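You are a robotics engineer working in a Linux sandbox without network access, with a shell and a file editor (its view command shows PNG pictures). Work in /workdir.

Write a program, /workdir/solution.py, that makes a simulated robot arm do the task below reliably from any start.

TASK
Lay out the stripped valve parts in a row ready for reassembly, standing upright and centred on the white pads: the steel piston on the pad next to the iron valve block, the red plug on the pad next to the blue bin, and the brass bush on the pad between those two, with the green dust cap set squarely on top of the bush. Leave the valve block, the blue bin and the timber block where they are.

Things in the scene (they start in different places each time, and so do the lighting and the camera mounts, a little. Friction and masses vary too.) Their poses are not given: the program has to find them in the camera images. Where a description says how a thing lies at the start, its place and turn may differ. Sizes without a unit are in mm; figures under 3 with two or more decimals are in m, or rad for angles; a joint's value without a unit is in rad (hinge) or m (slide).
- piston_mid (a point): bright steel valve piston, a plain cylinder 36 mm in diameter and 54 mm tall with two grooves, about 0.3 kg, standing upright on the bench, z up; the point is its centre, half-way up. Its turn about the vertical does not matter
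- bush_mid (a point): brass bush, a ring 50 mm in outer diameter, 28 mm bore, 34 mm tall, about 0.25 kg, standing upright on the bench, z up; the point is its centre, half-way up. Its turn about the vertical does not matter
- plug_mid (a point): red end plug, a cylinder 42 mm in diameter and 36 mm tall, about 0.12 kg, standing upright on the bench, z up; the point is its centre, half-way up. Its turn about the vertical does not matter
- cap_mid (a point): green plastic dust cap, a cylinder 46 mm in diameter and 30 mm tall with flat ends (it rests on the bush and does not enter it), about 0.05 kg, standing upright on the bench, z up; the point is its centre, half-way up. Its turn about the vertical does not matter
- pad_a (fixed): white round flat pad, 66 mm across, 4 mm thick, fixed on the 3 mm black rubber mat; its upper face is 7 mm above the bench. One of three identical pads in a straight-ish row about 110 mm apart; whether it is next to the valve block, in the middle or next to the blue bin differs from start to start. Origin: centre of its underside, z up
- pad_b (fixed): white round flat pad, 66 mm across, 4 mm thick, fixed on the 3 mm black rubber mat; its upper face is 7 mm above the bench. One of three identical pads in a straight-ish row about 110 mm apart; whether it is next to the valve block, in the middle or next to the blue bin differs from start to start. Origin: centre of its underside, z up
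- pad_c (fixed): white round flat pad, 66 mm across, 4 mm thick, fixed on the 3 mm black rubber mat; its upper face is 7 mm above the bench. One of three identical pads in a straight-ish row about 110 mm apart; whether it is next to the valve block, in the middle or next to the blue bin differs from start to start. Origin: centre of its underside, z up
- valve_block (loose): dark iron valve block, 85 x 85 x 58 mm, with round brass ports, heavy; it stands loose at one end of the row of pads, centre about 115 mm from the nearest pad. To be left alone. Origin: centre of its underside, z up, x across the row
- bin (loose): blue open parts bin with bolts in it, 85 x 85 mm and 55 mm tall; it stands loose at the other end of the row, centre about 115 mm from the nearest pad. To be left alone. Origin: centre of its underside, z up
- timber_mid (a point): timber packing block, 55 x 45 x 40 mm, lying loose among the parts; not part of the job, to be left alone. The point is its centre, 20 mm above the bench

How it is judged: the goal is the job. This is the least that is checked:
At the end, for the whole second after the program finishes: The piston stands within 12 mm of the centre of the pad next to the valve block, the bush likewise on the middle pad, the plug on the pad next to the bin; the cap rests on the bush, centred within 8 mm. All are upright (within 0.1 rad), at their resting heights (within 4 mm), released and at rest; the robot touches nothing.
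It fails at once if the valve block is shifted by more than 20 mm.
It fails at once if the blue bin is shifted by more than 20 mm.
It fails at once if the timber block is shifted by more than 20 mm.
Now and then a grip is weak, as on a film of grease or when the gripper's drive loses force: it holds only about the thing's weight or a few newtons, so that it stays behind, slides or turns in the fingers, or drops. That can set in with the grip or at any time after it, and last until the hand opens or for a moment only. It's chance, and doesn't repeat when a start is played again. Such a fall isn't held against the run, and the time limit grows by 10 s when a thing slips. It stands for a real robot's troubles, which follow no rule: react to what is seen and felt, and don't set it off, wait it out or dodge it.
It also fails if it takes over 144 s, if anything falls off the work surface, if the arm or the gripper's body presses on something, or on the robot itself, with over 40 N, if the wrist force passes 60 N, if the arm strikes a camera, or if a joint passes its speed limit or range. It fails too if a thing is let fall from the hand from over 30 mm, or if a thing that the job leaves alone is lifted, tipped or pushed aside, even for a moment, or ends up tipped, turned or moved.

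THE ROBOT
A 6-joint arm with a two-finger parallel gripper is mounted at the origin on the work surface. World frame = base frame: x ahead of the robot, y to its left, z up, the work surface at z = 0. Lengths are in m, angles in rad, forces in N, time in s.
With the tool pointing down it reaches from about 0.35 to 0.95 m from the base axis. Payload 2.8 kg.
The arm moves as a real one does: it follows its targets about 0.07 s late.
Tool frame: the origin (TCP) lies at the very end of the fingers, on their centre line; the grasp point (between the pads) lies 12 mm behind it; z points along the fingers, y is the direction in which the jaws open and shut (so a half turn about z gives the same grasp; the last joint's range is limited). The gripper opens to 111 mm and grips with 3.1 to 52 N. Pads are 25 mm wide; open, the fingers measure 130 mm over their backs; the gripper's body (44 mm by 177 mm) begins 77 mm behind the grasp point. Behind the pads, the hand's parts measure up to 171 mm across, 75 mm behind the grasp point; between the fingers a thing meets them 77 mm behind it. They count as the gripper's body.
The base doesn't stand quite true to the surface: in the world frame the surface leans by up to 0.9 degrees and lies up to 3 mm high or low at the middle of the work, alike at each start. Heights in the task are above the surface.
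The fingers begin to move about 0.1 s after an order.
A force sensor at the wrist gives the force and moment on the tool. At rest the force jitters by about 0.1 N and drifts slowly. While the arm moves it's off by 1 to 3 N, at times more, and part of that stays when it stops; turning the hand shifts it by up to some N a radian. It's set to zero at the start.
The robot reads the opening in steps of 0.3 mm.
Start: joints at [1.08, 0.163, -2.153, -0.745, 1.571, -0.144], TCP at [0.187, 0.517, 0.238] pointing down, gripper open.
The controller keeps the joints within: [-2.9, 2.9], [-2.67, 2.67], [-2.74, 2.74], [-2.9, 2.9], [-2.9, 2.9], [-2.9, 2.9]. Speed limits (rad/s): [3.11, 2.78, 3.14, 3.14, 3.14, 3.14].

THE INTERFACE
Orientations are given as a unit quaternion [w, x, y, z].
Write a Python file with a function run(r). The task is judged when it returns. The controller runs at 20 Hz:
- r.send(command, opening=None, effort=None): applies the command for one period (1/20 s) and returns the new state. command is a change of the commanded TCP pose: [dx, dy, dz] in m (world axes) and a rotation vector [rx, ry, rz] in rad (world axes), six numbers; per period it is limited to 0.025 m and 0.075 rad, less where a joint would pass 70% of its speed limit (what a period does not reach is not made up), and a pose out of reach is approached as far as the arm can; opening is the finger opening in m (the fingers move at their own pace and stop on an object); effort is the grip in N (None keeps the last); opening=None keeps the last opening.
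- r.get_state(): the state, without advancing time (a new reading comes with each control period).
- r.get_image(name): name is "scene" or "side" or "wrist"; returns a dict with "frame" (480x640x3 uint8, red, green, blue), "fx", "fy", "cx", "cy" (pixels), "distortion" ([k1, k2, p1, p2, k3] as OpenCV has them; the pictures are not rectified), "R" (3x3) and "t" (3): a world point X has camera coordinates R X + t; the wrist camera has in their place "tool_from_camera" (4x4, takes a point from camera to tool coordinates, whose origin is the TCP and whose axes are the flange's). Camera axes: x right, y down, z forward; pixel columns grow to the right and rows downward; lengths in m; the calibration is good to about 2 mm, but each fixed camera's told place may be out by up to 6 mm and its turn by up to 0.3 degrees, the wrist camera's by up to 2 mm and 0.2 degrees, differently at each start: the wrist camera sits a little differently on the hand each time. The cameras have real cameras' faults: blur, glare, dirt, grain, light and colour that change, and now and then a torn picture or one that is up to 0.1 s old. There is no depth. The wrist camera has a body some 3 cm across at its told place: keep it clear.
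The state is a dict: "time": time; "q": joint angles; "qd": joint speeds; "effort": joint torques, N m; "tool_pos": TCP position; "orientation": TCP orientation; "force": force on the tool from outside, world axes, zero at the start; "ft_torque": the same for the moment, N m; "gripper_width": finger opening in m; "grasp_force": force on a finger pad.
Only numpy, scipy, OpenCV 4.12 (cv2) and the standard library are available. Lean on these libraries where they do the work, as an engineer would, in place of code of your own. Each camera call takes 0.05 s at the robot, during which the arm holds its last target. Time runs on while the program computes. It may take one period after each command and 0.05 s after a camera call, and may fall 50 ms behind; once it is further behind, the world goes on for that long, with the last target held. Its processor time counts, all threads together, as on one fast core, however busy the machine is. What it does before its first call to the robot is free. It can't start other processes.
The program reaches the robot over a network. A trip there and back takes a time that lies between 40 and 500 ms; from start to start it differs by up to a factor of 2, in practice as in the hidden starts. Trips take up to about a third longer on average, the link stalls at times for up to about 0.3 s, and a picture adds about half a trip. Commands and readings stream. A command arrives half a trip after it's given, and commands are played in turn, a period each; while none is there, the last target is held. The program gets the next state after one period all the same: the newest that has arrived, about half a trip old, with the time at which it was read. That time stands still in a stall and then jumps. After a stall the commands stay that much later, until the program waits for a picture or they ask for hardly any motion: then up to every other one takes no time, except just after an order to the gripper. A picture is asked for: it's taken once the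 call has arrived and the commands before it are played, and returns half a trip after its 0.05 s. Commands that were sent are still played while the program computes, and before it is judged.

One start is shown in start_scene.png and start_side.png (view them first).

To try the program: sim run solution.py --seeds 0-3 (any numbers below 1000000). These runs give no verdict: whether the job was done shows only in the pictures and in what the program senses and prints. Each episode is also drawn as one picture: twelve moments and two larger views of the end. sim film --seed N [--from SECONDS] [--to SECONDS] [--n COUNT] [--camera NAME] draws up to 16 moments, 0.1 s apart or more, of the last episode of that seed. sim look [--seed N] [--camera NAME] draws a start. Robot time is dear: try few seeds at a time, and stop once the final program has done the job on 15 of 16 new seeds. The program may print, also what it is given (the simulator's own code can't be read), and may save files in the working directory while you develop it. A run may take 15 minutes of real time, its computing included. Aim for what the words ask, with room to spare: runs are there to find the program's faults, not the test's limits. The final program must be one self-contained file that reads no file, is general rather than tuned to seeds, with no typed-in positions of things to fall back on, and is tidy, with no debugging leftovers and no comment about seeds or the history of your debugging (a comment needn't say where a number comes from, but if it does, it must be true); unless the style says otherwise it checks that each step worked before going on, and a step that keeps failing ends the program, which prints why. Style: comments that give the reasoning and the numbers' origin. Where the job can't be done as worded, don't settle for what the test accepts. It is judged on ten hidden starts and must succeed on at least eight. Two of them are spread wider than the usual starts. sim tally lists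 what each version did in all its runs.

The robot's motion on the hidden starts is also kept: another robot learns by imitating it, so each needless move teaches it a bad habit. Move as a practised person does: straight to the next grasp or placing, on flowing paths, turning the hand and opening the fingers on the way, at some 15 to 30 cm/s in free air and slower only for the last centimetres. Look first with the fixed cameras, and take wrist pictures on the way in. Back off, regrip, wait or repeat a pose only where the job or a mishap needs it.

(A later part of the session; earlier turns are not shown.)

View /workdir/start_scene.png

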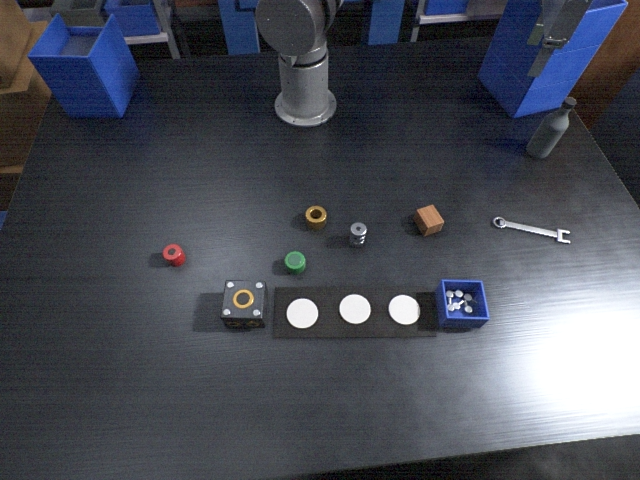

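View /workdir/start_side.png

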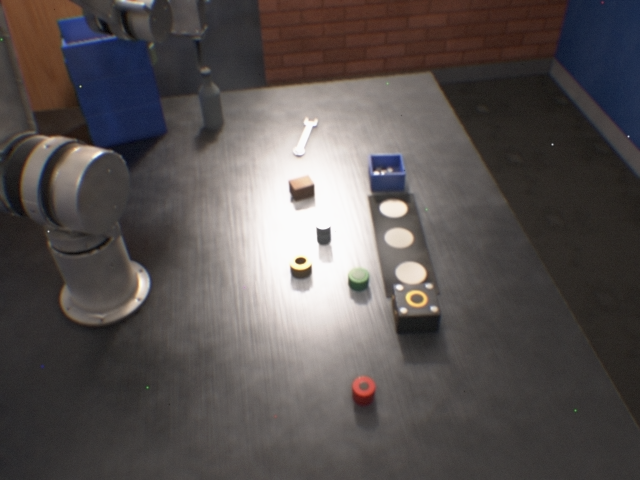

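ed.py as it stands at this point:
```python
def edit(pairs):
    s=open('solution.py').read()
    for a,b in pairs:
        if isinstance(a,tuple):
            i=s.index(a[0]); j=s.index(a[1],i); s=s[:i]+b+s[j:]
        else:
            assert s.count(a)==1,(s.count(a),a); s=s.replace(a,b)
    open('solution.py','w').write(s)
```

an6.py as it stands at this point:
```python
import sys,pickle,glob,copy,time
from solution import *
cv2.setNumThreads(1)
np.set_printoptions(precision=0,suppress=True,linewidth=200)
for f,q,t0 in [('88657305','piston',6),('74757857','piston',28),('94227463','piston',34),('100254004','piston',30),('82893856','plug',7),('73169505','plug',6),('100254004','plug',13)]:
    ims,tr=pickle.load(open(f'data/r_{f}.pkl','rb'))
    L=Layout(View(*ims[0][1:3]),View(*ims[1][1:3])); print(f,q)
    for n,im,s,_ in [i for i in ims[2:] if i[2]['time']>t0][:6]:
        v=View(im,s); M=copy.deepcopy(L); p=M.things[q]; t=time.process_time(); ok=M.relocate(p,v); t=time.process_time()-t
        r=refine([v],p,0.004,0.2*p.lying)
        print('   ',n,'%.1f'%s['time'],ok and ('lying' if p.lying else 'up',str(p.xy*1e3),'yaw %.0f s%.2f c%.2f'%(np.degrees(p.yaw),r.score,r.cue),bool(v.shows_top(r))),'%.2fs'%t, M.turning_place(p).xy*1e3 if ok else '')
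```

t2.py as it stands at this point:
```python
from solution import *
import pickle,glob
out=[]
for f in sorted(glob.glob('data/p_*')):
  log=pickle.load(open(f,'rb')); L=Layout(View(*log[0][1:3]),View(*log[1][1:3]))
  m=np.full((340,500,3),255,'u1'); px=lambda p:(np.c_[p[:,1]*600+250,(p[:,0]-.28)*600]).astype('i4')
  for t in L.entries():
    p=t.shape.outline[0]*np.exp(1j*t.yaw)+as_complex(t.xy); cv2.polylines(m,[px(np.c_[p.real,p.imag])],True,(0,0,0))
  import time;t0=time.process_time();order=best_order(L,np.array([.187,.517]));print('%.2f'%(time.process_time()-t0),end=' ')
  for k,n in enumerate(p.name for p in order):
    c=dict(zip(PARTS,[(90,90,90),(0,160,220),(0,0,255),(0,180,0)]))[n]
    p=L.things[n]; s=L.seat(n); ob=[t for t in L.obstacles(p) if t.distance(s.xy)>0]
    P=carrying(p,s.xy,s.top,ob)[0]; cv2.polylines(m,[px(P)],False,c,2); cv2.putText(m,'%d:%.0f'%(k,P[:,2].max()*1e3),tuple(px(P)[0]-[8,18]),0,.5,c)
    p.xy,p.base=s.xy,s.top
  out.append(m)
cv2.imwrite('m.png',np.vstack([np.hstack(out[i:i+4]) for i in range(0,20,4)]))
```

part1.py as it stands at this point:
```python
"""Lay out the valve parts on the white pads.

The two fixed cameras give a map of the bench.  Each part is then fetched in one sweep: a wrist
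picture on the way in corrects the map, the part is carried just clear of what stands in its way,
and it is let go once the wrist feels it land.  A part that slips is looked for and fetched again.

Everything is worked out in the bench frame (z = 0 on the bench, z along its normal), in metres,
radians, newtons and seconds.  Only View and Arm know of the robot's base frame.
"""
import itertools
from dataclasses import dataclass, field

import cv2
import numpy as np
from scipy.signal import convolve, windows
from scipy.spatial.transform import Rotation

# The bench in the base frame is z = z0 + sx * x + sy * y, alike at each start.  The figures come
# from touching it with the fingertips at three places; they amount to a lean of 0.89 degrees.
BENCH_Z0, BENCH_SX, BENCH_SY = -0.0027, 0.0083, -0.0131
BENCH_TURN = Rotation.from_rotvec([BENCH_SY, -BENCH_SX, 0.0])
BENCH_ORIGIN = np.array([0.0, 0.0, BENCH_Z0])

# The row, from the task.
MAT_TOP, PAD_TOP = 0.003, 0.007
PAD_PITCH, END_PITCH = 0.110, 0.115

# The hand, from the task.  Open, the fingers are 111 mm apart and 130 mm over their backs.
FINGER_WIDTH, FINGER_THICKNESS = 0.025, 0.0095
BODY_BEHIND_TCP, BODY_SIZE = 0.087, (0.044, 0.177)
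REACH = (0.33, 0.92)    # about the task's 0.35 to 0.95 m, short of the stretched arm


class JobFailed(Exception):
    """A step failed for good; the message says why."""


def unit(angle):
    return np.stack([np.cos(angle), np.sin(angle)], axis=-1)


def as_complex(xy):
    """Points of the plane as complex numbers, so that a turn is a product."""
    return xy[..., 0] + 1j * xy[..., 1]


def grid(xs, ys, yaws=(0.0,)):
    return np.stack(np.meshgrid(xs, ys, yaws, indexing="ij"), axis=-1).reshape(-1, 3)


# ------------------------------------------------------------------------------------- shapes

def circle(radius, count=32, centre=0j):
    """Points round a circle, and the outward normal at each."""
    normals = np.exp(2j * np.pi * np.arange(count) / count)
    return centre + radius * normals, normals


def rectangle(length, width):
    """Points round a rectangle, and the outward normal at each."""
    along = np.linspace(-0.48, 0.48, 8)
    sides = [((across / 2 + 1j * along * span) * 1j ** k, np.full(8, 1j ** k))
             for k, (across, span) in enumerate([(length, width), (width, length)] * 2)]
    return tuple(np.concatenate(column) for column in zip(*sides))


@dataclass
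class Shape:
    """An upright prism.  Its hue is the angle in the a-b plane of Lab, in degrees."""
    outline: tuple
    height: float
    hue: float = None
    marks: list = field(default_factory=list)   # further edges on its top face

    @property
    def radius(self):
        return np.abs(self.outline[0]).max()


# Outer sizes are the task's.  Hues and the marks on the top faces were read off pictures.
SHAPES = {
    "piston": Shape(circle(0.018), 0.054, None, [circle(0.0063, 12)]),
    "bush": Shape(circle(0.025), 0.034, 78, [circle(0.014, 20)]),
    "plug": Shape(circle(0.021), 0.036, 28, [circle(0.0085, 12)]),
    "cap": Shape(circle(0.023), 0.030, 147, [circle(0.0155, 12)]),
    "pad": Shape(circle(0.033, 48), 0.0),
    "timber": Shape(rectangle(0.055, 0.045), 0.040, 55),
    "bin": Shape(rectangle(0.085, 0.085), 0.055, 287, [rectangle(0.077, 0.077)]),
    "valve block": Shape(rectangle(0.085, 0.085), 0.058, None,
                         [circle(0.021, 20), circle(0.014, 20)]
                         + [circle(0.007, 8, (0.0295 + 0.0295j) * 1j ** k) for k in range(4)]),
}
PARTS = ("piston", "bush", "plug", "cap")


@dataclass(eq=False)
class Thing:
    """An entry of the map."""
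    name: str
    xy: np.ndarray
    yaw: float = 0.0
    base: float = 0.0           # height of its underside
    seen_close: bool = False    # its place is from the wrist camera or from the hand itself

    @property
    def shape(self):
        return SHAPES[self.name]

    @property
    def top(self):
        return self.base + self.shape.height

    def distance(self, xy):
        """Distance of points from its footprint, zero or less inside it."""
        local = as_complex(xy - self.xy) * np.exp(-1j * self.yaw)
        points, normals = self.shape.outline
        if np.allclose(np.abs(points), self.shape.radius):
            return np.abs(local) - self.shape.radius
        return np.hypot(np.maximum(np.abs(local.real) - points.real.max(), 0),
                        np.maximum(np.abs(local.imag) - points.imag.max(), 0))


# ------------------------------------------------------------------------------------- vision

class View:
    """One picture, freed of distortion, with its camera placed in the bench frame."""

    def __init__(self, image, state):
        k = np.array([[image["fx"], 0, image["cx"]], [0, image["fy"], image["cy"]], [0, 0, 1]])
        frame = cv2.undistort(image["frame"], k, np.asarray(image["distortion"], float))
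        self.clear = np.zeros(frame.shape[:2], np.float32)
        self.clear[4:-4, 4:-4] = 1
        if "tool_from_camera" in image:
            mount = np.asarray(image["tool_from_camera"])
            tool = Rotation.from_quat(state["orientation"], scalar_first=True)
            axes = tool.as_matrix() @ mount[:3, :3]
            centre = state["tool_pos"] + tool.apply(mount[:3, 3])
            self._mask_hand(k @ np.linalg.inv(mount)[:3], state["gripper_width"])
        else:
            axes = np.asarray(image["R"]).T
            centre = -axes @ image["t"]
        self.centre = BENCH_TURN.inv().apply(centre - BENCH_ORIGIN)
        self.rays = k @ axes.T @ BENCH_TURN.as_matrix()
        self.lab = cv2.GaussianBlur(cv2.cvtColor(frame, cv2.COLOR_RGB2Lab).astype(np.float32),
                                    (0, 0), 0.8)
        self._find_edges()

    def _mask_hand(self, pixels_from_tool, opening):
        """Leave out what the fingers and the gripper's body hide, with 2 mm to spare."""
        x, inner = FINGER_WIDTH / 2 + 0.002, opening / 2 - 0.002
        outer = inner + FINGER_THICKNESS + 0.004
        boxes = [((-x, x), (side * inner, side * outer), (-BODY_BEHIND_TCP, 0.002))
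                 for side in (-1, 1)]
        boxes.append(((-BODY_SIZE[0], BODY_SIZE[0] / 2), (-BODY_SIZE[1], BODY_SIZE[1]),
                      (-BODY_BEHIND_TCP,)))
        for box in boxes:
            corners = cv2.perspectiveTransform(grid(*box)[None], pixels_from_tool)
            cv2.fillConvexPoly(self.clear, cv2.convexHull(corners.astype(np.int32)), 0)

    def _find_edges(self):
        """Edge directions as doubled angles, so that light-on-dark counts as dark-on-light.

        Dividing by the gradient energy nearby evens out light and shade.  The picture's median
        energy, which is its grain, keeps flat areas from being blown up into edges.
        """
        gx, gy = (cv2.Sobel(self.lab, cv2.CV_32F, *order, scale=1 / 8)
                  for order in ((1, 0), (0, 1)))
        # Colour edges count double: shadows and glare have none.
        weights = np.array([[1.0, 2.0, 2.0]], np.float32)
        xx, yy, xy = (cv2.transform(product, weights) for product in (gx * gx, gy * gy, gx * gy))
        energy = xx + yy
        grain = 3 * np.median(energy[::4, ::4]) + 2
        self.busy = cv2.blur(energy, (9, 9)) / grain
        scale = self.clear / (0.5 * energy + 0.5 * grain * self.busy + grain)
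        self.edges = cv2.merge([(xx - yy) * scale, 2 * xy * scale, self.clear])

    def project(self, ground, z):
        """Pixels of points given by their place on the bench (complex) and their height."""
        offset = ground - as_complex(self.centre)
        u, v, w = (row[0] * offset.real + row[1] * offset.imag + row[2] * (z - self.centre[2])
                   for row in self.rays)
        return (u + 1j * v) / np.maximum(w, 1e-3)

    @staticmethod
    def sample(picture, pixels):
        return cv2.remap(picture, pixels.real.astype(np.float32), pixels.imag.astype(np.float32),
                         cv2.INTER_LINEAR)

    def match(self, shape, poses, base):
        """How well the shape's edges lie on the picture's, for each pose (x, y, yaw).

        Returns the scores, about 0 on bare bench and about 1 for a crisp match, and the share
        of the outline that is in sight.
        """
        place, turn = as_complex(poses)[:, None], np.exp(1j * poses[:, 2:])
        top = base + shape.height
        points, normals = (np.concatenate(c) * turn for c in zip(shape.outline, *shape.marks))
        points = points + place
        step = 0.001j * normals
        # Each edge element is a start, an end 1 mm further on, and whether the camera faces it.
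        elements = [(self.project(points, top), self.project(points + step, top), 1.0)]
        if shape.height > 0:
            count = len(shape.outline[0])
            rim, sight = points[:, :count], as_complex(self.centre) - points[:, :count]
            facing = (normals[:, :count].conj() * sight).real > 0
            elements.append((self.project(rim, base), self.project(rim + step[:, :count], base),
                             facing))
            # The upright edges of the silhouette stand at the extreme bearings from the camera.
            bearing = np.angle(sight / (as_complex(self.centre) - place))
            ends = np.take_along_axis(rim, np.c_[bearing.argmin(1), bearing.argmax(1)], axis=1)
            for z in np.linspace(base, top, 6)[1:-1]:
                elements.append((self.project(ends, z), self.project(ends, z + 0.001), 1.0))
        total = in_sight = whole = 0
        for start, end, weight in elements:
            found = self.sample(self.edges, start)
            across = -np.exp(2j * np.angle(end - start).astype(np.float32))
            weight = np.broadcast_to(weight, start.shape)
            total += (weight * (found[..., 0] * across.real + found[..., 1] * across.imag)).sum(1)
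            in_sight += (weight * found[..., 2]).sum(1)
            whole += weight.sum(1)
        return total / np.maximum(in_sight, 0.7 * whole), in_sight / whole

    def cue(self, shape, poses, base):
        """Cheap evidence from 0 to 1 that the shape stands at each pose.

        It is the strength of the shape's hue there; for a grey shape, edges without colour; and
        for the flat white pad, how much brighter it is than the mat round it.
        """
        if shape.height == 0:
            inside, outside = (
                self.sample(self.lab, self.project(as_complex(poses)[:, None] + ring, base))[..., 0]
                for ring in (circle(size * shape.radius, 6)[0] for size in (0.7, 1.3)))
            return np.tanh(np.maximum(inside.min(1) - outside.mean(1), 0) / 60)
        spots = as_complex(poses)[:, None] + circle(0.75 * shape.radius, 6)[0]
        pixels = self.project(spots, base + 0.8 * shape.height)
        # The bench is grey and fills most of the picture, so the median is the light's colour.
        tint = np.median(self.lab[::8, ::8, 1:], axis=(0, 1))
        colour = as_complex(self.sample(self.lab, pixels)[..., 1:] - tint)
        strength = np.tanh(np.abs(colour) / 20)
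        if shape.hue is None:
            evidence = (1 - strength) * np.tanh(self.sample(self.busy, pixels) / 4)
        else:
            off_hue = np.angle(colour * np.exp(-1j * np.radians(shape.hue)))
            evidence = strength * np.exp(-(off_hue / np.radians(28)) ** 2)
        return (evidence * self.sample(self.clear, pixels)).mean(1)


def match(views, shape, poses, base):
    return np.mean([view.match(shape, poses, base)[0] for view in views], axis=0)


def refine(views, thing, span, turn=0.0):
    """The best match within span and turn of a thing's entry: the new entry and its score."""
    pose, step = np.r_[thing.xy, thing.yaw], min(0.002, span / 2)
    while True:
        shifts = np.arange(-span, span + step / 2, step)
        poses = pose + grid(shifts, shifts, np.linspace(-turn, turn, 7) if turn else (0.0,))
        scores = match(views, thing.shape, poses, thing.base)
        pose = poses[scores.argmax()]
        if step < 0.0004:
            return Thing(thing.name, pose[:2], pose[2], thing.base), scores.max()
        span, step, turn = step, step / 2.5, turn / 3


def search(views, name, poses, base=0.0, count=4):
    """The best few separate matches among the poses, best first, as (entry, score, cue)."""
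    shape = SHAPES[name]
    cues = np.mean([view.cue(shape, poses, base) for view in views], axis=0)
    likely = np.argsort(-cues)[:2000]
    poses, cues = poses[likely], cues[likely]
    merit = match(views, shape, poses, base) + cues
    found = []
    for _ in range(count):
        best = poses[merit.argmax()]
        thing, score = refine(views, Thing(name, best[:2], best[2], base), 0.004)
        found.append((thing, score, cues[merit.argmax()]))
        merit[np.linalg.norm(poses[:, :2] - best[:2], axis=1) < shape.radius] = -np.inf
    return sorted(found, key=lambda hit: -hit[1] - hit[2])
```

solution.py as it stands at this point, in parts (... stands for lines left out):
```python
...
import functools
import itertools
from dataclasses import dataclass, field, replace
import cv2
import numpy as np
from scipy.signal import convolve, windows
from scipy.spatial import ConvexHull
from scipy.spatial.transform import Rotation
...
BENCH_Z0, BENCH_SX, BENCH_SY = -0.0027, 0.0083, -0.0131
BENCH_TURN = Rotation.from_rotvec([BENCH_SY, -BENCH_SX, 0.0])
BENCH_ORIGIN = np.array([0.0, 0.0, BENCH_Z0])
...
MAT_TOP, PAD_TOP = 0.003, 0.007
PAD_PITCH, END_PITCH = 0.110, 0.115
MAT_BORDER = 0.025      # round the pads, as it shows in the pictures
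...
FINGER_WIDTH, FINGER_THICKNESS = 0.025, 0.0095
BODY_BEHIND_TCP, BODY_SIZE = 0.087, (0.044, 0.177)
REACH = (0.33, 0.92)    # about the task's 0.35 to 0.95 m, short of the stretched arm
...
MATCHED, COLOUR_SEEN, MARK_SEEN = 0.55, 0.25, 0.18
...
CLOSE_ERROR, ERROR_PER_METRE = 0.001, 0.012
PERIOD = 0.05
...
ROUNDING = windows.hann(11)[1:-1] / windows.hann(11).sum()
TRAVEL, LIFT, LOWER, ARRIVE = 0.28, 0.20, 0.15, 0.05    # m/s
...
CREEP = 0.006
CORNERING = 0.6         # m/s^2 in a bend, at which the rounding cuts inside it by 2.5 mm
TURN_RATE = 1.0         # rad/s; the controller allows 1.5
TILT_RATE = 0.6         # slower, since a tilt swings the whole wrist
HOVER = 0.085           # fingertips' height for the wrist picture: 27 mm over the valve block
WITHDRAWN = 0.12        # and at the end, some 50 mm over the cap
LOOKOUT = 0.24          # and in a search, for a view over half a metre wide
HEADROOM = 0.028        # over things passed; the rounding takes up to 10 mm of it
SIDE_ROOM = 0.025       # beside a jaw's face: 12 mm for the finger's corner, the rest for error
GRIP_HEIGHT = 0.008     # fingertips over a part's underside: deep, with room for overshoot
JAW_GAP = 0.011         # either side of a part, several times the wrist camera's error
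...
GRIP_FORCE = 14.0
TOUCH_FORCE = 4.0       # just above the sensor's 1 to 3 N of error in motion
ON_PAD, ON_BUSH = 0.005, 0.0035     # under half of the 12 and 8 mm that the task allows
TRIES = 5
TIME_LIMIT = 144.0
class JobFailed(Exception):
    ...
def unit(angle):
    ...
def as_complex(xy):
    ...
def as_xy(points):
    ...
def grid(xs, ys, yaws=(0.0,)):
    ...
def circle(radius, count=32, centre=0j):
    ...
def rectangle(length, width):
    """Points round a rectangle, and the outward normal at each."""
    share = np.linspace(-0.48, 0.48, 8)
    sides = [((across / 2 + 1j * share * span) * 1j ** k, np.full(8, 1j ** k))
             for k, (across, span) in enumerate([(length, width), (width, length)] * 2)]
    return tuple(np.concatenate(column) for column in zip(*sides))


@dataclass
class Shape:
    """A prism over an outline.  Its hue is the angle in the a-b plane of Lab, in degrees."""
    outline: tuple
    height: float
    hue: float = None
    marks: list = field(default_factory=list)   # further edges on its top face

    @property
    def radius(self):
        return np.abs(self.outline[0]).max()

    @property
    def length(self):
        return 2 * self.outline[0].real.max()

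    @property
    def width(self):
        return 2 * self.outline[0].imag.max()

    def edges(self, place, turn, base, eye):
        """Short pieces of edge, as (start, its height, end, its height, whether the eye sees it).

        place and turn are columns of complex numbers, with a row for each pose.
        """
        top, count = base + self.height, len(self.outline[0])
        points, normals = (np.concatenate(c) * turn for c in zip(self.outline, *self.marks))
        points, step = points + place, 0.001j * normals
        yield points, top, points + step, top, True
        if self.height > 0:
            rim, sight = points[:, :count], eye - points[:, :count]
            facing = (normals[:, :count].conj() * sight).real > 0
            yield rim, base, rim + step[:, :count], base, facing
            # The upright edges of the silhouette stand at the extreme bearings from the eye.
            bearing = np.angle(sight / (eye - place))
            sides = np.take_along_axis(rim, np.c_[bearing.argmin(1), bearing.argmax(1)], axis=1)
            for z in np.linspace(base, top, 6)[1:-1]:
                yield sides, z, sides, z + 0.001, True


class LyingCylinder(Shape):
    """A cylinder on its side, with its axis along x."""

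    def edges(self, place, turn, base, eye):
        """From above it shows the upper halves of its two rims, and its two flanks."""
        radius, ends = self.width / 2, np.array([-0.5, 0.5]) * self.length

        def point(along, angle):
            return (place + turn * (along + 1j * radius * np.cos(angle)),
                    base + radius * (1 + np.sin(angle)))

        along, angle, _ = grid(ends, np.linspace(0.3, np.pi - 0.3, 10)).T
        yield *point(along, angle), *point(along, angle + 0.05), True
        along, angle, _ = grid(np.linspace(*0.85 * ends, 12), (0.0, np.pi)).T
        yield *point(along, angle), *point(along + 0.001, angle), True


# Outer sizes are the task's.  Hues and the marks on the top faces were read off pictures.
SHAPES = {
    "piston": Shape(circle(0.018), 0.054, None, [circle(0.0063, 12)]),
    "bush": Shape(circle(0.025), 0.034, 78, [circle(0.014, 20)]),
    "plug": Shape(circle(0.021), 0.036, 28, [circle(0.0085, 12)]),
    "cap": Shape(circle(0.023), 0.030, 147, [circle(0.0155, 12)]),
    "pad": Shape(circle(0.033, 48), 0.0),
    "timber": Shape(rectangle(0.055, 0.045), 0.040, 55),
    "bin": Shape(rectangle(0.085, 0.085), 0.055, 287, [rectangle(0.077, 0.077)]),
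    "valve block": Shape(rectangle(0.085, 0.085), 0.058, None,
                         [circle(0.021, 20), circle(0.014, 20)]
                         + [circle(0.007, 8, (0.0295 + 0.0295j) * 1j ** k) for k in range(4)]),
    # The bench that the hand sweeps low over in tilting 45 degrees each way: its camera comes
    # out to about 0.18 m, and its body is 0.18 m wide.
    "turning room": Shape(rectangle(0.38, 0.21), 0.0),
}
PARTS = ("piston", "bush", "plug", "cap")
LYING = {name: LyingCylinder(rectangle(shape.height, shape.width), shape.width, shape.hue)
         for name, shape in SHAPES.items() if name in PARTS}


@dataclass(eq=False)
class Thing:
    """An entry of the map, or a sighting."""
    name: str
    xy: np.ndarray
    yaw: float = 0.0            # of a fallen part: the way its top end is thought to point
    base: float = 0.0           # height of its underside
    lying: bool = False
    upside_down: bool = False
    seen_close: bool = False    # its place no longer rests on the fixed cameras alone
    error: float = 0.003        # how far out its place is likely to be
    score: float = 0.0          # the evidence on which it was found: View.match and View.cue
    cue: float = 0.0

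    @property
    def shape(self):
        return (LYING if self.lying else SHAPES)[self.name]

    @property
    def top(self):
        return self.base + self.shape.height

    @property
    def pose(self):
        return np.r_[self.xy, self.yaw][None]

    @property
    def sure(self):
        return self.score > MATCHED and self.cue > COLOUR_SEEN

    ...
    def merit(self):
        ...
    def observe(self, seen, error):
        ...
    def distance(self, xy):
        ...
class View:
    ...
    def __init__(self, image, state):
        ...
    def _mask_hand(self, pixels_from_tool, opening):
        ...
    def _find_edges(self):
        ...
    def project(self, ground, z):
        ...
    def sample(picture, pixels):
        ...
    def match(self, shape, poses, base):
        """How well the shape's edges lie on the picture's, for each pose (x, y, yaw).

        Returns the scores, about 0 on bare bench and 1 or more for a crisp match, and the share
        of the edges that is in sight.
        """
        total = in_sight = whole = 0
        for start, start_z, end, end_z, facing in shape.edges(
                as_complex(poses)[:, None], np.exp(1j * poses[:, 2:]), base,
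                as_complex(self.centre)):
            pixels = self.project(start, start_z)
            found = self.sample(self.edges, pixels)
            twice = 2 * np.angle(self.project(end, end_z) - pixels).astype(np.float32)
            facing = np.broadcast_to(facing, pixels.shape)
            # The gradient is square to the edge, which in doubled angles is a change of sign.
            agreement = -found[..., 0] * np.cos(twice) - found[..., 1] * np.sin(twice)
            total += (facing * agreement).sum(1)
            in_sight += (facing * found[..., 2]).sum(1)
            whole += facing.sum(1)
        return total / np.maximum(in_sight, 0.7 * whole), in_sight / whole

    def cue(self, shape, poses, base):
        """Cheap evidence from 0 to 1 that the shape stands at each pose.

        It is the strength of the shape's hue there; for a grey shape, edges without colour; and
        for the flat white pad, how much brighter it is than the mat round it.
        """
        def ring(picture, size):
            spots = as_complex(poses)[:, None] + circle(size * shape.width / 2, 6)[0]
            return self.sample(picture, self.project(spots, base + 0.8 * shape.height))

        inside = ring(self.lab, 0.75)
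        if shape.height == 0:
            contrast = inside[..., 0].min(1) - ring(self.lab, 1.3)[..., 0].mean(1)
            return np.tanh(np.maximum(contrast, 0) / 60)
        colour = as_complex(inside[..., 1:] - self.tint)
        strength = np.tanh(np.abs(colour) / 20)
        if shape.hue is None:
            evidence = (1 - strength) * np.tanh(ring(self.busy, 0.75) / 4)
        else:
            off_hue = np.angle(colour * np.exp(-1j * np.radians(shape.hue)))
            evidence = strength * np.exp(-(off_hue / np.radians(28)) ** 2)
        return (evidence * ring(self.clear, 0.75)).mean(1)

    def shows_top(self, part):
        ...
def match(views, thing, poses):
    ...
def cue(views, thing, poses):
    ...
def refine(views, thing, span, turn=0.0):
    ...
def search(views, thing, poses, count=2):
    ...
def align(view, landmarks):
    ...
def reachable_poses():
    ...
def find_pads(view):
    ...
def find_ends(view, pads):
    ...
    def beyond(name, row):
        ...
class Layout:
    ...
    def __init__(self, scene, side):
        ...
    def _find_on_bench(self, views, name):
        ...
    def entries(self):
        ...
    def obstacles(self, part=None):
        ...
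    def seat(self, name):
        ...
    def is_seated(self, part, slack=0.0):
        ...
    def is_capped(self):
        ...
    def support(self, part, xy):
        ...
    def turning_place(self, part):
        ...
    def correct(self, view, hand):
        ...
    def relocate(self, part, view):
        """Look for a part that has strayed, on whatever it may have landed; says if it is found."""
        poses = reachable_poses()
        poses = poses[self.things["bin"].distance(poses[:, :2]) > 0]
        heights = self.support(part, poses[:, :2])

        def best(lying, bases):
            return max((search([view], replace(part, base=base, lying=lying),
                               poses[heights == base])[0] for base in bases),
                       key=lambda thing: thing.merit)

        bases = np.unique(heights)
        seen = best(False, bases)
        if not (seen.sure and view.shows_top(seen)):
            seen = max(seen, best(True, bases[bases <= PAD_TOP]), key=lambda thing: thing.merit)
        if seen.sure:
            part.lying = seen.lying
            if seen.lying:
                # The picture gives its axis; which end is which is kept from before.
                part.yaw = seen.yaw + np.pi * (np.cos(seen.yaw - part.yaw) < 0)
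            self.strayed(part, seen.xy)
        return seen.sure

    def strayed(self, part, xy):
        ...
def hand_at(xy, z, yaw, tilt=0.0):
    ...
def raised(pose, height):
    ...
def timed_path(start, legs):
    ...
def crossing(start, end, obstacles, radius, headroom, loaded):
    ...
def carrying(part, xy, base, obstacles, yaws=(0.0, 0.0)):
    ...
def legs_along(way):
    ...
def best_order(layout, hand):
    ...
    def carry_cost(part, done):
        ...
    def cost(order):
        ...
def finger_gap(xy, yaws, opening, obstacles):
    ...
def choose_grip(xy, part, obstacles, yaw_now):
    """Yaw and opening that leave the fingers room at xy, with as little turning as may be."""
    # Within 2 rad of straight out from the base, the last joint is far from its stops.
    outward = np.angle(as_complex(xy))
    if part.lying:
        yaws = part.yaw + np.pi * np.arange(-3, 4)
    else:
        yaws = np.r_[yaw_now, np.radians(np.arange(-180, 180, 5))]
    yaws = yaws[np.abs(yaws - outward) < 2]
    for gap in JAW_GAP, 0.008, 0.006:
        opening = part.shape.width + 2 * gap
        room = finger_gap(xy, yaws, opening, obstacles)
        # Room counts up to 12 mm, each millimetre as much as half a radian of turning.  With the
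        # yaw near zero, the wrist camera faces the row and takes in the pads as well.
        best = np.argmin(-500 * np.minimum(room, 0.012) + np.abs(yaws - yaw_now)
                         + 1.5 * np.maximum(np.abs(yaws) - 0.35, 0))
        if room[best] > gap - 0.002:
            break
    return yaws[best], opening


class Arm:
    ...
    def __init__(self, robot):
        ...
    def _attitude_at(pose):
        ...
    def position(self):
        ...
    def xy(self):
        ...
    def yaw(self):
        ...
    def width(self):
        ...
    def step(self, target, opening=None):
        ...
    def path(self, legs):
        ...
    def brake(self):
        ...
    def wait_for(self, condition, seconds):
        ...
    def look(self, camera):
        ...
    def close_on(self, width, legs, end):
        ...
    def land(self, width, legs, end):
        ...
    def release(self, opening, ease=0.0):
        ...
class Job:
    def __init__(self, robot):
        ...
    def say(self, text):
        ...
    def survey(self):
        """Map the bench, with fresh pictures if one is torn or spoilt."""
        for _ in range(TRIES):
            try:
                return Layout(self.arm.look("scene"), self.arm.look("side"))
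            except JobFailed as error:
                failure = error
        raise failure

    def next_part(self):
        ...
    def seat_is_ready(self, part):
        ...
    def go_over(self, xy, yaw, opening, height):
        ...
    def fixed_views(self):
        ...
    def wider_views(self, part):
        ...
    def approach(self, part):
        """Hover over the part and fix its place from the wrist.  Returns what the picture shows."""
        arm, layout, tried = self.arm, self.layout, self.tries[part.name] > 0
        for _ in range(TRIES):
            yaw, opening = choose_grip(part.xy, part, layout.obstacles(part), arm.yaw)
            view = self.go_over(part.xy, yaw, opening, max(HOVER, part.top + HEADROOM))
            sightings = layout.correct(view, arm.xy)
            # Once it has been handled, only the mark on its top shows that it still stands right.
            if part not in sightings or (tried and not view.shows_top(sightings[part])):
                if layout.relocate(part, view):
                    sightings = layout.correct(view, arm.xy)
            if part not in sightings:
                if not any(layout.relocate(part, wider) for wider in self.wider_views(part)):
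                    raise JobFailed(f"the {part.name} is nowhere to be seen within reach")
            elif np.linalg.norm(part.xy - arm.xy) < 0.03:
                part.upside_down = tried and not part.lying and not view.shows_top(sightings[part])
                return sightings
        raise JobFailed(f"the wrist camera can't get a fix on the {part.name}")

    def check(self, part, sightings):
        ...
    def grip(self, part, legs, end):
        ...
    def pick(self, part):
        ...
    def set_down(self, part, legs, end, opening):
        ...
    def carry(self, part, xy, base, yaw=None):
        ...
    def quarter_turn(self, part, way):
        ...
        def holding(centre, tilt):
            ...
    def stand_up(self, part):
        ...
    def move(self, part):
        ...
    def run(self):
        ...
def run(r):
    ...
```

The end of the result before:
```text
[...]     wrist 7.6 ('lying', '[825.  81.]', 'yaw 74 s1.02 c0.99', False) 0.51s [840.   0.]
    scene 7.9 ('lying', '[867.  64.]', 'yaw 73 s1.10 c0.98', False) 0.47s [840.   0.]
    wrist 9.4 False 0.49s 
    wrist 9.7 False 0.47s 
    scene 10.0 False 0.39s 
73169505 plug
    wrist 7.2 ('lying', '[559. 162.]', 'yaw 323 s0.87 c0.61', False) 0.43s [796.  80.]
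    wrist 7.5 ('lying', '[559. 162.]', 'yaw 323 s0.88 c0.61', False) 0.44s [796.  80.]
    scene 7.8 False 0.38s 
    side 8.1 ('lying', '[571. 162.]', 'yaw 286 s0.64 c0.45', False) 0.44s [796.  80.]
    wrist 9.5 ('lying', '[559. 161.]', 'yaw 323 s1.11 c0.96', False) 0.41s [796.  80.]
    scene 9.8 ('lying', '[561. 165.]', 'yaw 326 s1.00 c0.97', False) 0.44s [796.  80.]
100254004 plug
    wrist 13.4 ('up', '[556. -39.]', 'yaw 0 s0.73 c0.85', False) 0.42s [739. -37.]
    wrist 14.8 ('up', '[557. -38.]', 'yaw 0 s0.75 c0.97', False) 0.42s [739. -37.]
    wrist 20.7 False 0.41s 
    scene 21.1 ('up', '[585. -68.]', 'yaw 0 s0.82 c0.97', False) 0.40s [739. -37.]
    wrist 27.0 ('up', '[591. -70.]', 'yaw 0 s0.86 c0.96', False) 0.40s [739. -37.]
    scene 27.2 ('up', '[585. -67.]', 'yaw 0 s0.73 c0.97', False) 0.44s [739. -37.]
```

```bash
cd /workdir; python3 - <<'E'
from ed import edit
edit([
('''        along, angle, _ = grid(ends, np.linspace(0.3, np.pi - 0.3, 10)).T
        yield *point(along, angle), *point(along, angle + 0.05), True
        along, angle, _ = grid(np.linspace(*0.85 * ends, 12), (0.0, np.pi)).T
        yield *point(along, angle), *point(along + 0.001, angle), True
''','''        arc, flank = np.linspace(0.3, np.pi - 0.3, 10), np.linspace(*0.85 * ends, 12)
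        for end, side in zip(ends, (0.0, np.pi)):
            yield *point(end, arc), *point(end, arc + 0.05), True
            yield *point(flank, side), *point(flank + 0.001, side), True

    def score(self, totals, counts):
        """Any long straight edge fits one side, so the worst of the four counts for half."""
        return (super().score(totals, counts) + np.min(totals / counts, axis=0)) / 2
'''),
('''

class LyingCylinder''','''
    def score(self, totals, counts):
        """One score for each pose, from the summed agreement of each group of edges."""
        return totals.sum(0) / counts.sum(0)


class LyingCylinder'''),
('"""Short pieces of edge, as','"""Groups of short edges, as'),
(("        total = in_sight = whole = 0","        for start, start_z"),"        groups = []\n"),
(("            total += (facing","    def cue(self"),'''            groups.append([(facing * value).sum(1) for value in (agreement, found[..., 2], 1.0)])
        totals, in_sight, counts = np.moveaxis(groups, 1, 0)
        share = in_sight.sum(0) / counts.sum(0)
        # Up to 30% of it may be hidden without loss.
        return shape.score(totals, counts) / np.maximum(share, 0.7), share

'''),
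('''        poses = poses[self.things["bin"].distance(poses[:, :2]) > 0]
''','''        # Dropped parts came to rest within 0.15 m, unless they rolled on and off the bench.
        poses = poses[(np.linalg.norm(poses[:, :2] - part.xy, axis=1) < 0.25)
                      & (self.things["bin"].distance(poses[:, :2]) > 0)]
'''),
])
s=open('an6.py').read()
s=s.replace("t=time.process_time(); ok","p.xy=BENCH_TURN.inv().apply([i for i in ims if i[2]['time']>t0][0][2]['tool_pos']-BENCH_ORIGIN)[:2]; t=time.process_time(); ok")
open('an6.py','w').write(s)
E
python3 an6.py; python3 -c "
import cProfile,pickle,glob,pstats
from solution import *
cv2.setNumThreads(1)
log=pickle.load(open(glob.glob('data/p_*')[0],'rb'))
cProfile.run('L=Layout(View(*log[0][1:3]),View(*log[1][1:3]))','prof');pstats.Stats('prof').sort_stats('tottime').print_stats(8)" | tail -18
```

```text
88657305 piston
    wrist 6.9 False 0.31s 
    wrist 7.2 False 0.30s 
    scene 7.5 False 0.26s 
    side 7.8 ('lying', '[394.  77.]', 'yaw -5 s0.74 c0.65', False) 0.27s [ 725. -147.]
    wrist 9.9 False 0.27s 
    scene 10.2 False 0.27s 
74757857 piston
    wrist 29.1 ('lying', '[489. -74.]', 'yaw 70 s0.65 c0.56', False) 0.34s [ 732. -111.]
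    wrist 29.4 ('lying', '[489. -74.]', 'yaw 70 s0.67 c0.70', False) 0.32s [ 732. -111.]
    scene 29.7 ('lying', '[493. -74.]', 'yaw 71 s0.64 c0.88', False) 0.28s [ 732. -111.]
    side 29.9 False 0.32s 
    wrist 32.1 ('lying', '[490. -74.]', 'yaw 70 s0.87 c0.83', False) 0.35s [ 732. -111.]
    scene 32.4 ('lying', '[493. -74.]', 'yaw 71 s0.65 c0.88', False) 0.31s [ 732. -111.]
94227463 piston
    wrist 35.1 False 0.29s 
    wrist 35.4 False 0.30s 
    scene 35.6 ('lying', '[ 449. -135.]', 'yaw 286 s0.62 c0.91', False) 0.26s [ 756. -193.]
    side 35.9 False 0.28s 
    wrist 37.5 False 0.29s 
    scene 37.8 ('lying', '[ 449. -135.]', 'yaw 284 s0.63 c0.90', False) 0.29s [ 756. -193.]
100254004 piston
    wrist 31.1 False 0.36s 
    wrist 31.4 ('lying', '[547. 199.]', 'yaw 11 s0.67 c0.92', False) 0.38s [740.   0.]
    scene 31.8 ('lying', '[544. 222.]', 'yaw 9 s0.57 c0.85', False) 0.37s [740.   0.]
    side 32.0 False 0.31s 
    wrist 33.6 ('lying', '[537. 272.]', 'yaw 7 s0.57 c0.92', False) 0.33s [740.   0.]
    scene 33.9 ('lying', '[536. 275.]', 'yaw 9 s0.64 c0.81', False) 0.31s [740.   0.]
82893856 plug
    wrist 7.3 ('lying', '[780.  92.]', 'yaw 344 s0.69 c0.99', False) 0.32s [840.   0.]
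    wrist 7.6 ('lying', '[826.  81.]', 'yaw 74 s0.82 c0.93', False) 0.31s [840.   0.]
    scene 7.9 ('lying', '[867.  63.]', 'yaw 73 s1.02 c0.98', False) 0.27s [840.   0.]
    wrist 9.4 False 0.36s 
    wrist 9.7 False 0.35s 
    scene 10.0 False 0.33s 
73169505 plug
    wrist 7.2 False 0.34s 
    wrist 7.5 False 0.35s 
    scene 7.8 False 0.34s 
    side 8.1 False 0.30s 
    wrist 9.5 ('lying', '[560. 161.]', 'yaw 324 s1.05 c0.96', False) 0.33s [796.  80.]
    scene 9.8 ('lying', '[560. 165.]', 'yaw 322 s0.92 c0.96', False) 0.28s [796.  80.]
100254004 plug
    wrist 13.4 ('up', '[556. -39.]', 'yaw 0 s0.73 c0.85', False) 0.33s [739. -37.]
    wrist 14.8 ('up', '[557. -38.]', 'yaw 0 s0.75 c0.97', False) 0.31s [739. -37.]
    wrist 20.7 False 0.31s 
    scene 21.1 ('up', '[585. -68.]', 'yaw 0 s0.82 c0.97', False) 0.29s [739. -37.]
    wrist 27.0 ('up', '[591. -70.]', 'yaw 0 s0.86 c0.96', False) 0.29s [739. -37.]
    scene 27.2 ('up', '[585. -67.]', 'yaw 0 s0.73 c0.97', False) 0.31s [739. -37.]
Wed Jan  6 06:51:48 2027    prof

         51584 function calls in 0.895 seconds

   Ordered by: internal time
   List reduced from 177 to 8 due to restriction <8>

   ncalls  tottime  percall  cumtime  percall filename:lineno(function)
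     1284    0.126    0.000    0.257    0.000 /workdir/solution.py:305(project)
     5136    0.124    0.000    0.124    0.000 /workdir/solution.py:308(<genexpr>)
        2    0.123    0.061    0.123    0.061 {cvtColor}
      695    0.110    0.000    0.110    0.000 {remap}
      119    0.045    0.000    0.353    0.003 /workdir/solution.py:317(match)
       49    0.036    0.001    0.281    0.006 /workdir/solution.py:339(cue)
     1713    0.030    0.000    0.030    0.000 /workdir/solution.py:80(as_complex)
     2800    0.027    0.000    0.027    0.000 {method 'reduce' of 'numpy.ufunc' objects}
```

```bash
cd /workdir; cat > an7.py <<'E'
import sys,pickle,glob,copy,time
from solution import *
out=[]
for f,t,xy,yaw in [('88657305',9.9,(.55,.175),1.8),('88657305',7.5,(.55,.175),1.8),('88657305',7.8,(.55,.175),1.8),('74757857',29.4,(.489,-.074),1.22),('74757857',32.1,(.489,-.074),1.22),('94227463',37.5,(.449,-.135),1.85),('94227463',35.6,(.449,-.135),1.85),('100254004',31.4,(.547,.199),.19),('100254004',33.6,(.537,.272),.12),('100254004',31.8,(.544,.222),.12)]:
    ims,tr=pickle.load(open(f'data/r_{f}.pkl','rb')); n,im,s,_=min(ims,key=lambda i:abs(i[2]['time']-t)); v=View(im,s)
    r=refine([v],Thing('piston',np.array(xy),yaw,0,True),0.03,0.5); print(n,r.xy,r.yaw,r.score)
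    a=np.arange(-.05,.05,.00025); g=as_complex(r.xy)+(a[None]+1j*a[:,None])*np.exp(1j*r.yaw)
    p=cv2.cvtColor(v.sample(v.lab,v.project(g,0.025)).astype('u1'),cv2.COLOR_Lab2BGR)
    for k in range(-30,31,10): cv2.line(p,(200+4*k,0),(200+4*k,90),(0,255,255))
    out.append(p)
cv2.imwrite('m.png',np.vstack([np.hstack(out[:5]),np.hstack(out[5:])]))
E
python3 an7.py
```

View /workdir/m.png

```text
wrist [0.5245 0.1902] 1.9111111111111112 0.4205566247304281
scene [0.5263 0.1887] 1.8740740740740742 0.3770789005539634
side [0.5573 0.1466] 1.5407407407407407 0.20675889104604722
wrist [ 0.489  -0.0743] 1.22 0.6603930372940866
wrist [ 0.4895 -0.0737] 1.22 0.8689721569870458
wrist [ 0.4452 -0.1368] 1.887037037037037 0.4397014108571139
scene [ 0.449  -0.1353] 1.85 0.6161575281258785
wrist [0.5475 0.199 ] 0.17148148148148148 0.6630010496486317
wrist [0.5372 0.272 ] 0.1385185185185185 0.5731333656744524
scene [0.5442 0.222 ] 0.15703703703703703 0.5707319265062158
```

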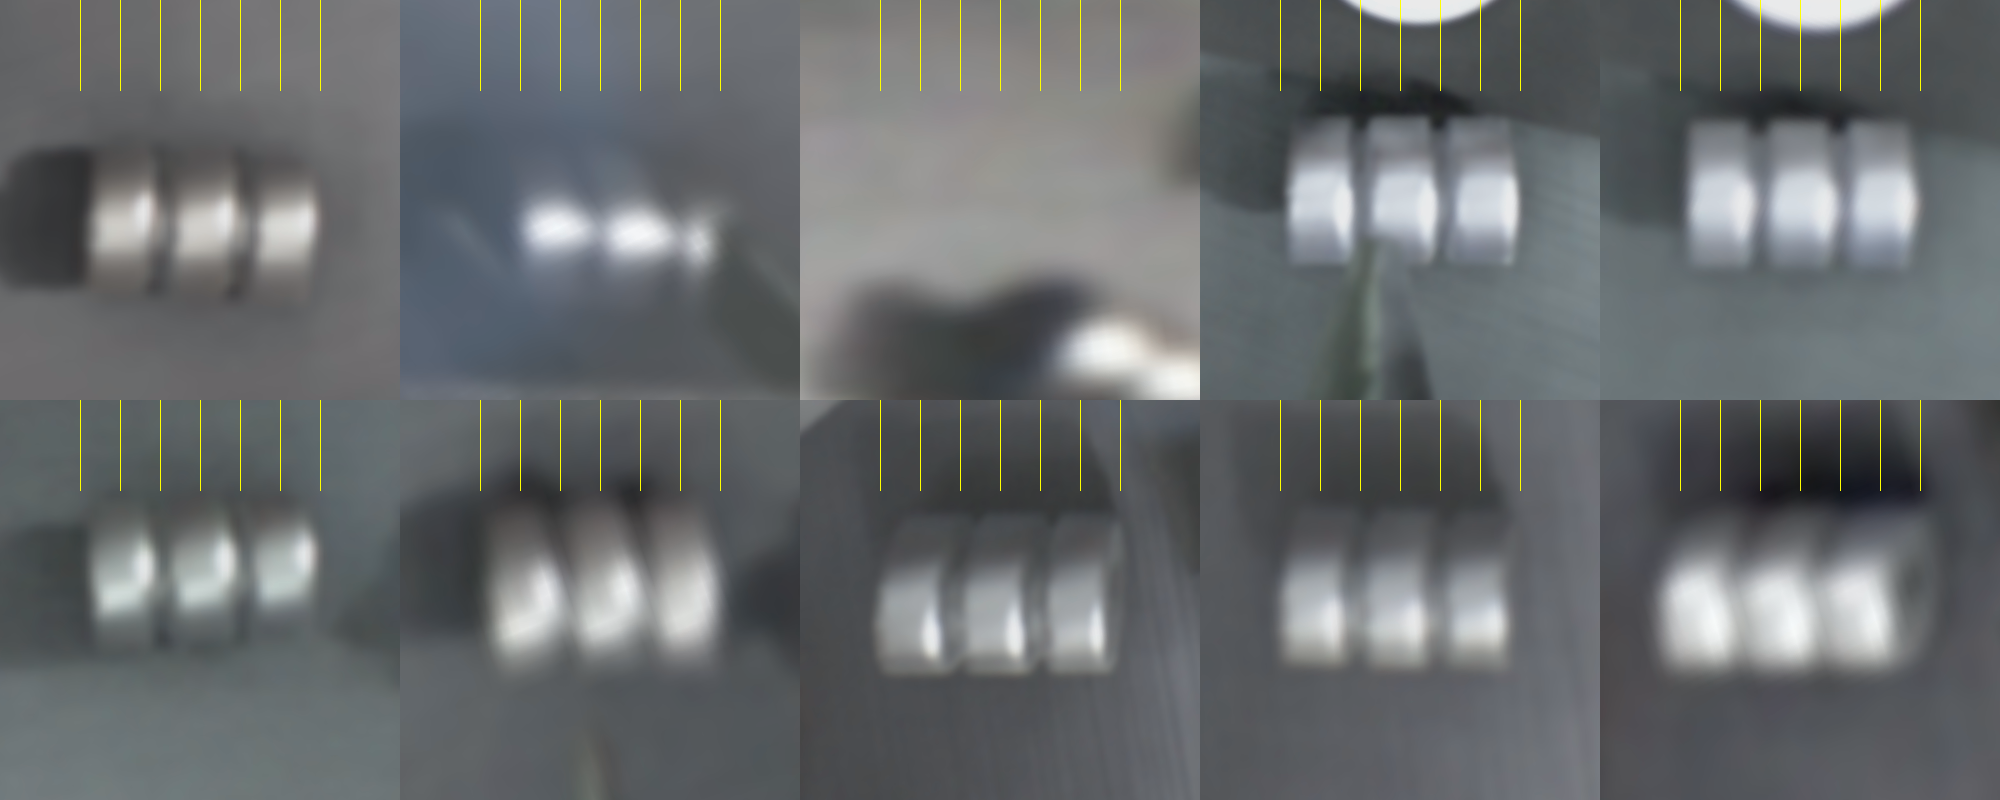

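```bash
cd /workdir; python3 - <<'E'
from ed import edit
edit([
(("class LyingCylinder","# Outer sizes"),'''@dataclass
class LyingCylinder(Shape):
    """A cylinder on its side, with its axis along x."""
    grooves: tuple = ()     # where their edges lie along the axis

    def edges(self, place, turn, base, eye):
        """From above it shows its two flanks, and the upper halves of its rims."""
        radius, end = self.width / 2, self.length / 2

        def point(along, angle):
            return (place + turn * (along + 1j * radius * np.cos(angle)),
                    base + radius * (1 + np.sin(angle)))

        along, side, _ = grid(np.linspace(-0.85, 0.85, 10) * end, (0.0, np.pi)).T
        yield *point(along, side), *point(along + 0.001, side), True
        arc = np.linspace(0.4, np.pi - 0.4, 9)
        for rim in -end, *self.grooves, end:
            yield *point(rim, arc), *point(rim, arc + 0.05), True

    def score(self, totals, counts):
        """Stray straight edges fit a side or two, so the worst rim counts for a third."""
        return (2 * super().score(totals, counts) + np.min(totals[1:] / counts[1:], axis=0)) / 3


'''),
("Hues and the marks on the top faces were read off pictures.","Hues, grooves and the marks on top were read off pictures."),
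('''if name in PARTS}
''','''if name in PARTS}
LYING["piston"].grooves = (-0.012, -0.0072, 0.0072, 0.012)
'''),
('''        yaws = part.yaw + np.pi * np.arange(-3, 4)
    else:
        yaws = np.r_[yaw_now, np.radians(np.arange(-180, 180, 5))]
''','''        # Its flanks show poorly, so the jaws open wider if they can.
        yaws, gaps = part.yaw + np.pi * np.arange(-4, 5), (0.018, JAW_GAP, 0.008)
    else:
        yaws, gaps = np.r_[yaw_now, np.radians(np.arange(-180, 180, 5))], (JAW_GAP, 0.008, 0.006)
'''),
("for gap in JAW_GAP, 0.008, 0.006:","for gap in gaps:"),
('''        for _ in range(TRIES):
            yaw, opening = choose_grip(part.xy, part, layout''','''        for _ in range(2 * TRIES):
            before = part.xy
            yaw, opening = choose_grip(part.xy, part, layout'''),
('''            elif np.linalg.norm(part.xy - arm.xy) < 0.03:
''','''            # A part on its side may be rolling, so it has to be seen twice in the same place.
            elif np.linalg.norm(sightings[part].xy - before) < (0.003 if part.lying else 0.03):
'''),
("    cv2.setNumThreads(1)\n","    cv2.setNumThreads(1)\n    # The first conversion builds tables, which is best done before the robot's clock runs.\n    cv2.cvtColor(np.zeros((1, 1, 3), np.uint8), cv2.COLOR_RGB2Lab)\n"),
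('''            before = part.xy
''',''),
("sightings[part].xy - before)","sightings[part].xy - arm.xy)"),
])
E
python3 an6.py; python3 an7.py
```

```text
88657305 piston
    wrist 6.9 False 0.48s 
    wrist 7.2 False 0.48s 
    scene 7.5 False 0.40s 
    side 7.8 False 0.41s 
    wrist 9.9 ('lying', '[518. 188.]', 'yaw 296 s0.55 c0.92', False) 0.41s [756. 365.]
    scene 10.2 False 0.40s 
74757857 piston
    wrist 29.1 ('lying', '[490. -74.]', 'yaw 69 s0.71 c0.67', False) 0.51s [ 732. -111.]
    wrist 29.4 ('lying', '[491. -75.]', 'yaw 68 s0.70 c0.66', False) 0.51s [ 732. -111.]
    scene 29.7 False 0.46s 
    side 29.9 False 0.40s 
    wrist 32.1 ('lying', '[491. -74.]', 'yaw 70 s0.71 c0.83', False) 0.43s [ 732. -111.]
    scene 32.4 False 0.42s 
94227463 piston
    wrist 35.1 False 0.48s 
    wrist 35.4 False 0.46s 
    scene 35.6 False 0.40s 
    side 35.9 False 0.42s 
    wrist 37.5 False 0.44s 
    scene 37.8 False 0.41s 
100254004 piston
    wrist 31.1 False 0.54s 
    wrist 31.4 False 0.56s 
    scene 31.8 False 0.45s 
    side 32.0 False 0.46s 
    wrist 33.6 False 0.50s 
    scene 33.9 False 0.51s 
82893856 plug
    wrist 7.3 ('lying', '[786.  93.]', 'yaw 74 s1.02 c0.99', False) 0.30s [840.   0.]
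    wrist 7.6 ('lying', '[825.  82.]', 'yaw 74 s0.98 c0.99', False) 0.32s [840.   0.]
    scene 7.9 ('lying', '[867.  64.]', 'yaw 72 s1.08 c0.98', False) 0.32s [840.   0.]
    wrist 9.4 False 0.33s 
    wrist 9.7 False 0.34s 
    scene 10.0 False 0.29s 
73169505 plug
    wrist 7.2 ('lying', '[559. 161.]', 'yaw 324 s0.76 c0.62', False) 0.33s [796.  80.]
    wrist 7.5 ('lying', '[560. 161.]', 'yaw 323 s0.76 c0.60', False) 0.32s [796.  80.]
    scene 7.8 False 0.28s 
    side 8.1 False 0.30s 
    wrist 9.5 ('lying', '[560. 162.]', 'yaw 324 s1.03 c0.96', False) 0.29s [796.  80.]
    scene 9.8 ('lying', '[561. 165.]', 'yaw 324 s0.96 c0.96', False) 0.27s [796.  80.]
100254004 plug
    wrist 13.4 ('up', '[556. -39.]', 'yaw 0 s0.73 c0.85', False) 0.31s [739. -37.]
    wrist 14.8 ('up', '[557. -38.]', 'yaw 0 s0.75 c0.97', False) 0.31s [739. -37.]
    wrist 20.7 False 0.31s 
    scene 21.1 ('up', '[585. -68.]', 'yaw 0 s0.82 c0.97', False) 0.25s [739. -37.]
    wrist 27.0 ('up', '[591. -70.]', 'yaw 0 s0.86 c0.96', False) 0.31s [739. -37.]
    scene 27.2 ('up', '[585. -67.]', 'yaw 0 s0.73 c0.97', False) 0.27s [739. -37.]
wrist [0.5187 0.1885] 2.0037037037037035 0.5517307134481283
scene [0.5267 0.191 ] 1.9851851851851852 0.2332480320104727
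side [0.5325 0.1467] 2.225925925925926 0.18915380228747117
wrist [ 0.4913 -0.0748] 1.182962962962963 0.694840507692235
wrist [ 0.4907 -0.074 ] 1.22 0.7069637152525755
wrist [ 0.4499 -0.1353] 1.9055555555555557 0.47149961083023634
scene [ 0.4523 -0.1368] 2.201851851851852 0.32997076361029
wrist [0.5487 0.1993] 0.17148148148148148 0.5208319118908337
wrist [0.5378 0.2712] 0.12 0.46037296298984537
scene [0.5443 0.2209] 0.008888888888888863 0.37951557736497027
```

```bash
cd /workdir; python3 - <<'E'
from ed import edit
edit([
(("@dataclass\nclass LyingCylinder","# Outer sizes"),'''class LyingCylinder(Shape):
    """A cylinder on its side, with its axis along x."""

    def surface(self, place, turn, base, along, angle):
        """Places and heights of points on it, by distance along the axis and angle round it."""
        radius = self.width / 2
        return (place + turn * (along + 1j * radius * np.cos(angle)),
                base + radius * (1 + np.sin(angle)))

    def edges(self, place, turn, base, eye):
        """From above it shows its two flanks, and the upper halves of its two rims."""
        point = functools.partial(self.surface, place, turn, base)
        ends = np.array([-0.5, 0.5]) * self.length
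        along, angle, _ = grid(np.linspace(*0.85 * ends, 10), (0.0, np.pi)).T
        yield *point(along, angle), *point(along + 0.001, angle), True
        along, angle, _ = grid(ends, np.linspace(0.4, np.pi - 0.4, 10)).T
        yield *point(along, angle), *point(along, angle + 0.05), True


'''),
(("\n    def score(self, totals, counts):","\n\nclass LyingCylinder"),""),
('"""Groups of short edges, as','"""Short pieces of edge, as'),
('LYING["piston"].grooves = (-0.012, -0.0072, 0.0072, 0.012)\n','GROOVE_PITCH = 0.0194   # of the piston\n'),
(("        groups = []\n","            pixels = self.project(start"),'''        place, turn = as_complex(poses)[:, None], np.exp(1j * poses[:, 2:])
        total = in_sight = whole = 0
        for start, start_z, end, end_z, facing in shape.edges(place, turn, base,
                                                              as_complex(self.centre)):
'''),
(("            groups.append(","    def cue(self"),'''            total += (facing * agreement).sum(1)
            in_sight += (facing * found[..., 2]).sum(1)
            whole += facing.sum(1)
        # Up to 30% of it may be hidden without loss.
        score = total / np.maximum(in_sight, 0.7 * whole)
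        if shape is LYING["piston"]:
            score = (score + self._stripes(shape, place, turn, base)) / 2
        return score, in_sight / whole

    def _stripes(self, shape, place, turn, base):
        """Correlation of the lightness along a lying piston with its lands and grooves.

        Its polished flanks mirror the bench, so that its outline alone is no sure sign of it.
        """
        along = np.linspace(-0.5, 0.5, 19) * shape.length
        light = np.mean([
            self.sample(self.lab, self.project(*shape.surface(place, turn, base, along, angle)))
            for angle in np.radians([60, 90, 120])], axis=0)[..., 0]
        wave = np.cos(2 * np.pi * along / GROOVE_PITCH)
        wave = (wave - wave.mean()) / wave.std()
        # A few grey levels of grain are not a pattern.
        return (light * wave).mean(1) / np.hypot(light.std(1), 5)

'''),
])
E
python3 an6.py | head -28; python3 an7.py
```

```text
88657305 piston
    wrist 6.9 False 0.46s 
    wrist 7.2 False 0.41s 
    scene 7.5 False 0.40s 
    side 7.8 ('lying', '[513. 183.]', 'yaw 301 s0.61 c0.89', False) 0.35s [756. 365.]
    wrist 9.9 ('lying', '[521. 190.]', 'yaw 295 s0.73 c0.93', False) 0.41s [756. 365.]
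    scene 10.2 ('lying', '[525. 192.]', 'yaw 289 s0.71 c0.85', False) 0.39s [756. 365.]
74757857 piston
    wrist 29.1 ('lying', '[490. -74.]', 'yaw 71 s0.82 c0.69', False) 0.52s [ 732. -111.]
    wrist 29.4 ('lying', '[490. -74.]', 'yaw 70 s0.84 c0.68', False) 0.46s [ 732. -111.]
    scene 29.7 ('lying', '[494. -74.]', 'yaw 71 s0.76 c0.87', False) 0.40s [ 732. -111.]
    side 29.9 False 0.40s 
    wrist 32.1 ('lying', '[490. -73.]', 'yaw 71 s0.85 c0.83', False) 0.43s [ 732. -111.]
    scene 32.4 ('lying', '[493. -74.]', 'yaw 71 s0.77 c0.88', False) 0.44s [ 732. -111.]
94227463 piston
    wrist 35.1 ('lying', '[ 460. -135.]', 'yaw 284 s0.71 c0.56', False) 0.44s [ 756. -193.]
    wrist 35.4 ('lying', '[ 455. -135.]', 'yaw 276 s0.70 c0.46', False) 0.44s [ 756. -193.]
    scene 35.6 ('lying', '[ 449. -135.]', 'yaw 286 s0.77 c0.91', False) 0.37s [ 756. -193.]
    side 35.9 ('lying', '[ 455. -137.]', 'yaw 285 s0.67 c0.89', False) 0.38s [ 756. -193.]
    wrist 37.5 ('lying', '[ 448. -135.]', 'yaw 287 s0.68 c0.89', False) 0.40s [ 756. -193.]
    scene 37.8 ('lying', '[ 449. -135.]', 'yaw 286 s0.77 c0.90', False) 0.39s [ 756. -193.]
100254004 piston
    wrist 31.1 ('lying', '[552. 178.]', 'yaw 11 s0.65 c0.93', False) 0.51s [740.   0.]
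    wrist 31.4 ('lying', '[549. 199.]', 'yaw 9 s0.65 c0.93', False) 0.54s [740.   0.]
    scene 31.8 ('lying', '[544. 222.]', 'yaw 9 s0.84 c0.85', False) 0.44s [740.   0.]
    side 32.0 ('lying', '[537. 232.]', 'yaw -1 s0.62 c0.90', False) 0.43s [740.   0.]
    wrist 33.6 ('lying', '[538. 271.]', 'yaw 8 s0.78 c0.92', False) 0.47s [740.   0.]
    scene 33.9 ('lying', '[536. 276.]', 'yaw 7 s0.82 c0.81', False) 0.45s [740.   0.]
wrist [0.521  0.1892] 2.0037037037037035 0.730757152082698
scene [0.5263 0.191 ] 1.9111111111111112 0.4644155155772896
side [0.5167 0.185 ] 2.022222222222222 0.5156715596517866
wrist [ 0.4904 -0.0743] 1.22 0.8335012600250647
wrist [ 0.4902 -0.0735] 1.2385185185185186 0.8510681925562504
wrist [ 0.4475 -0.1353] 1.85 0.6832155461844395
scene [ 0.449  -0.1347] 1.85 0.767745690603065
wrist [0.5485 0.1993] 0.17148148148148148 0.6500468248492737
wrist [0.5378 0.2707] 0.1385185185185185 0.7752727049374168
scene [0.544  0.2217] 0.15703703703703703 0.8413528855367686
```

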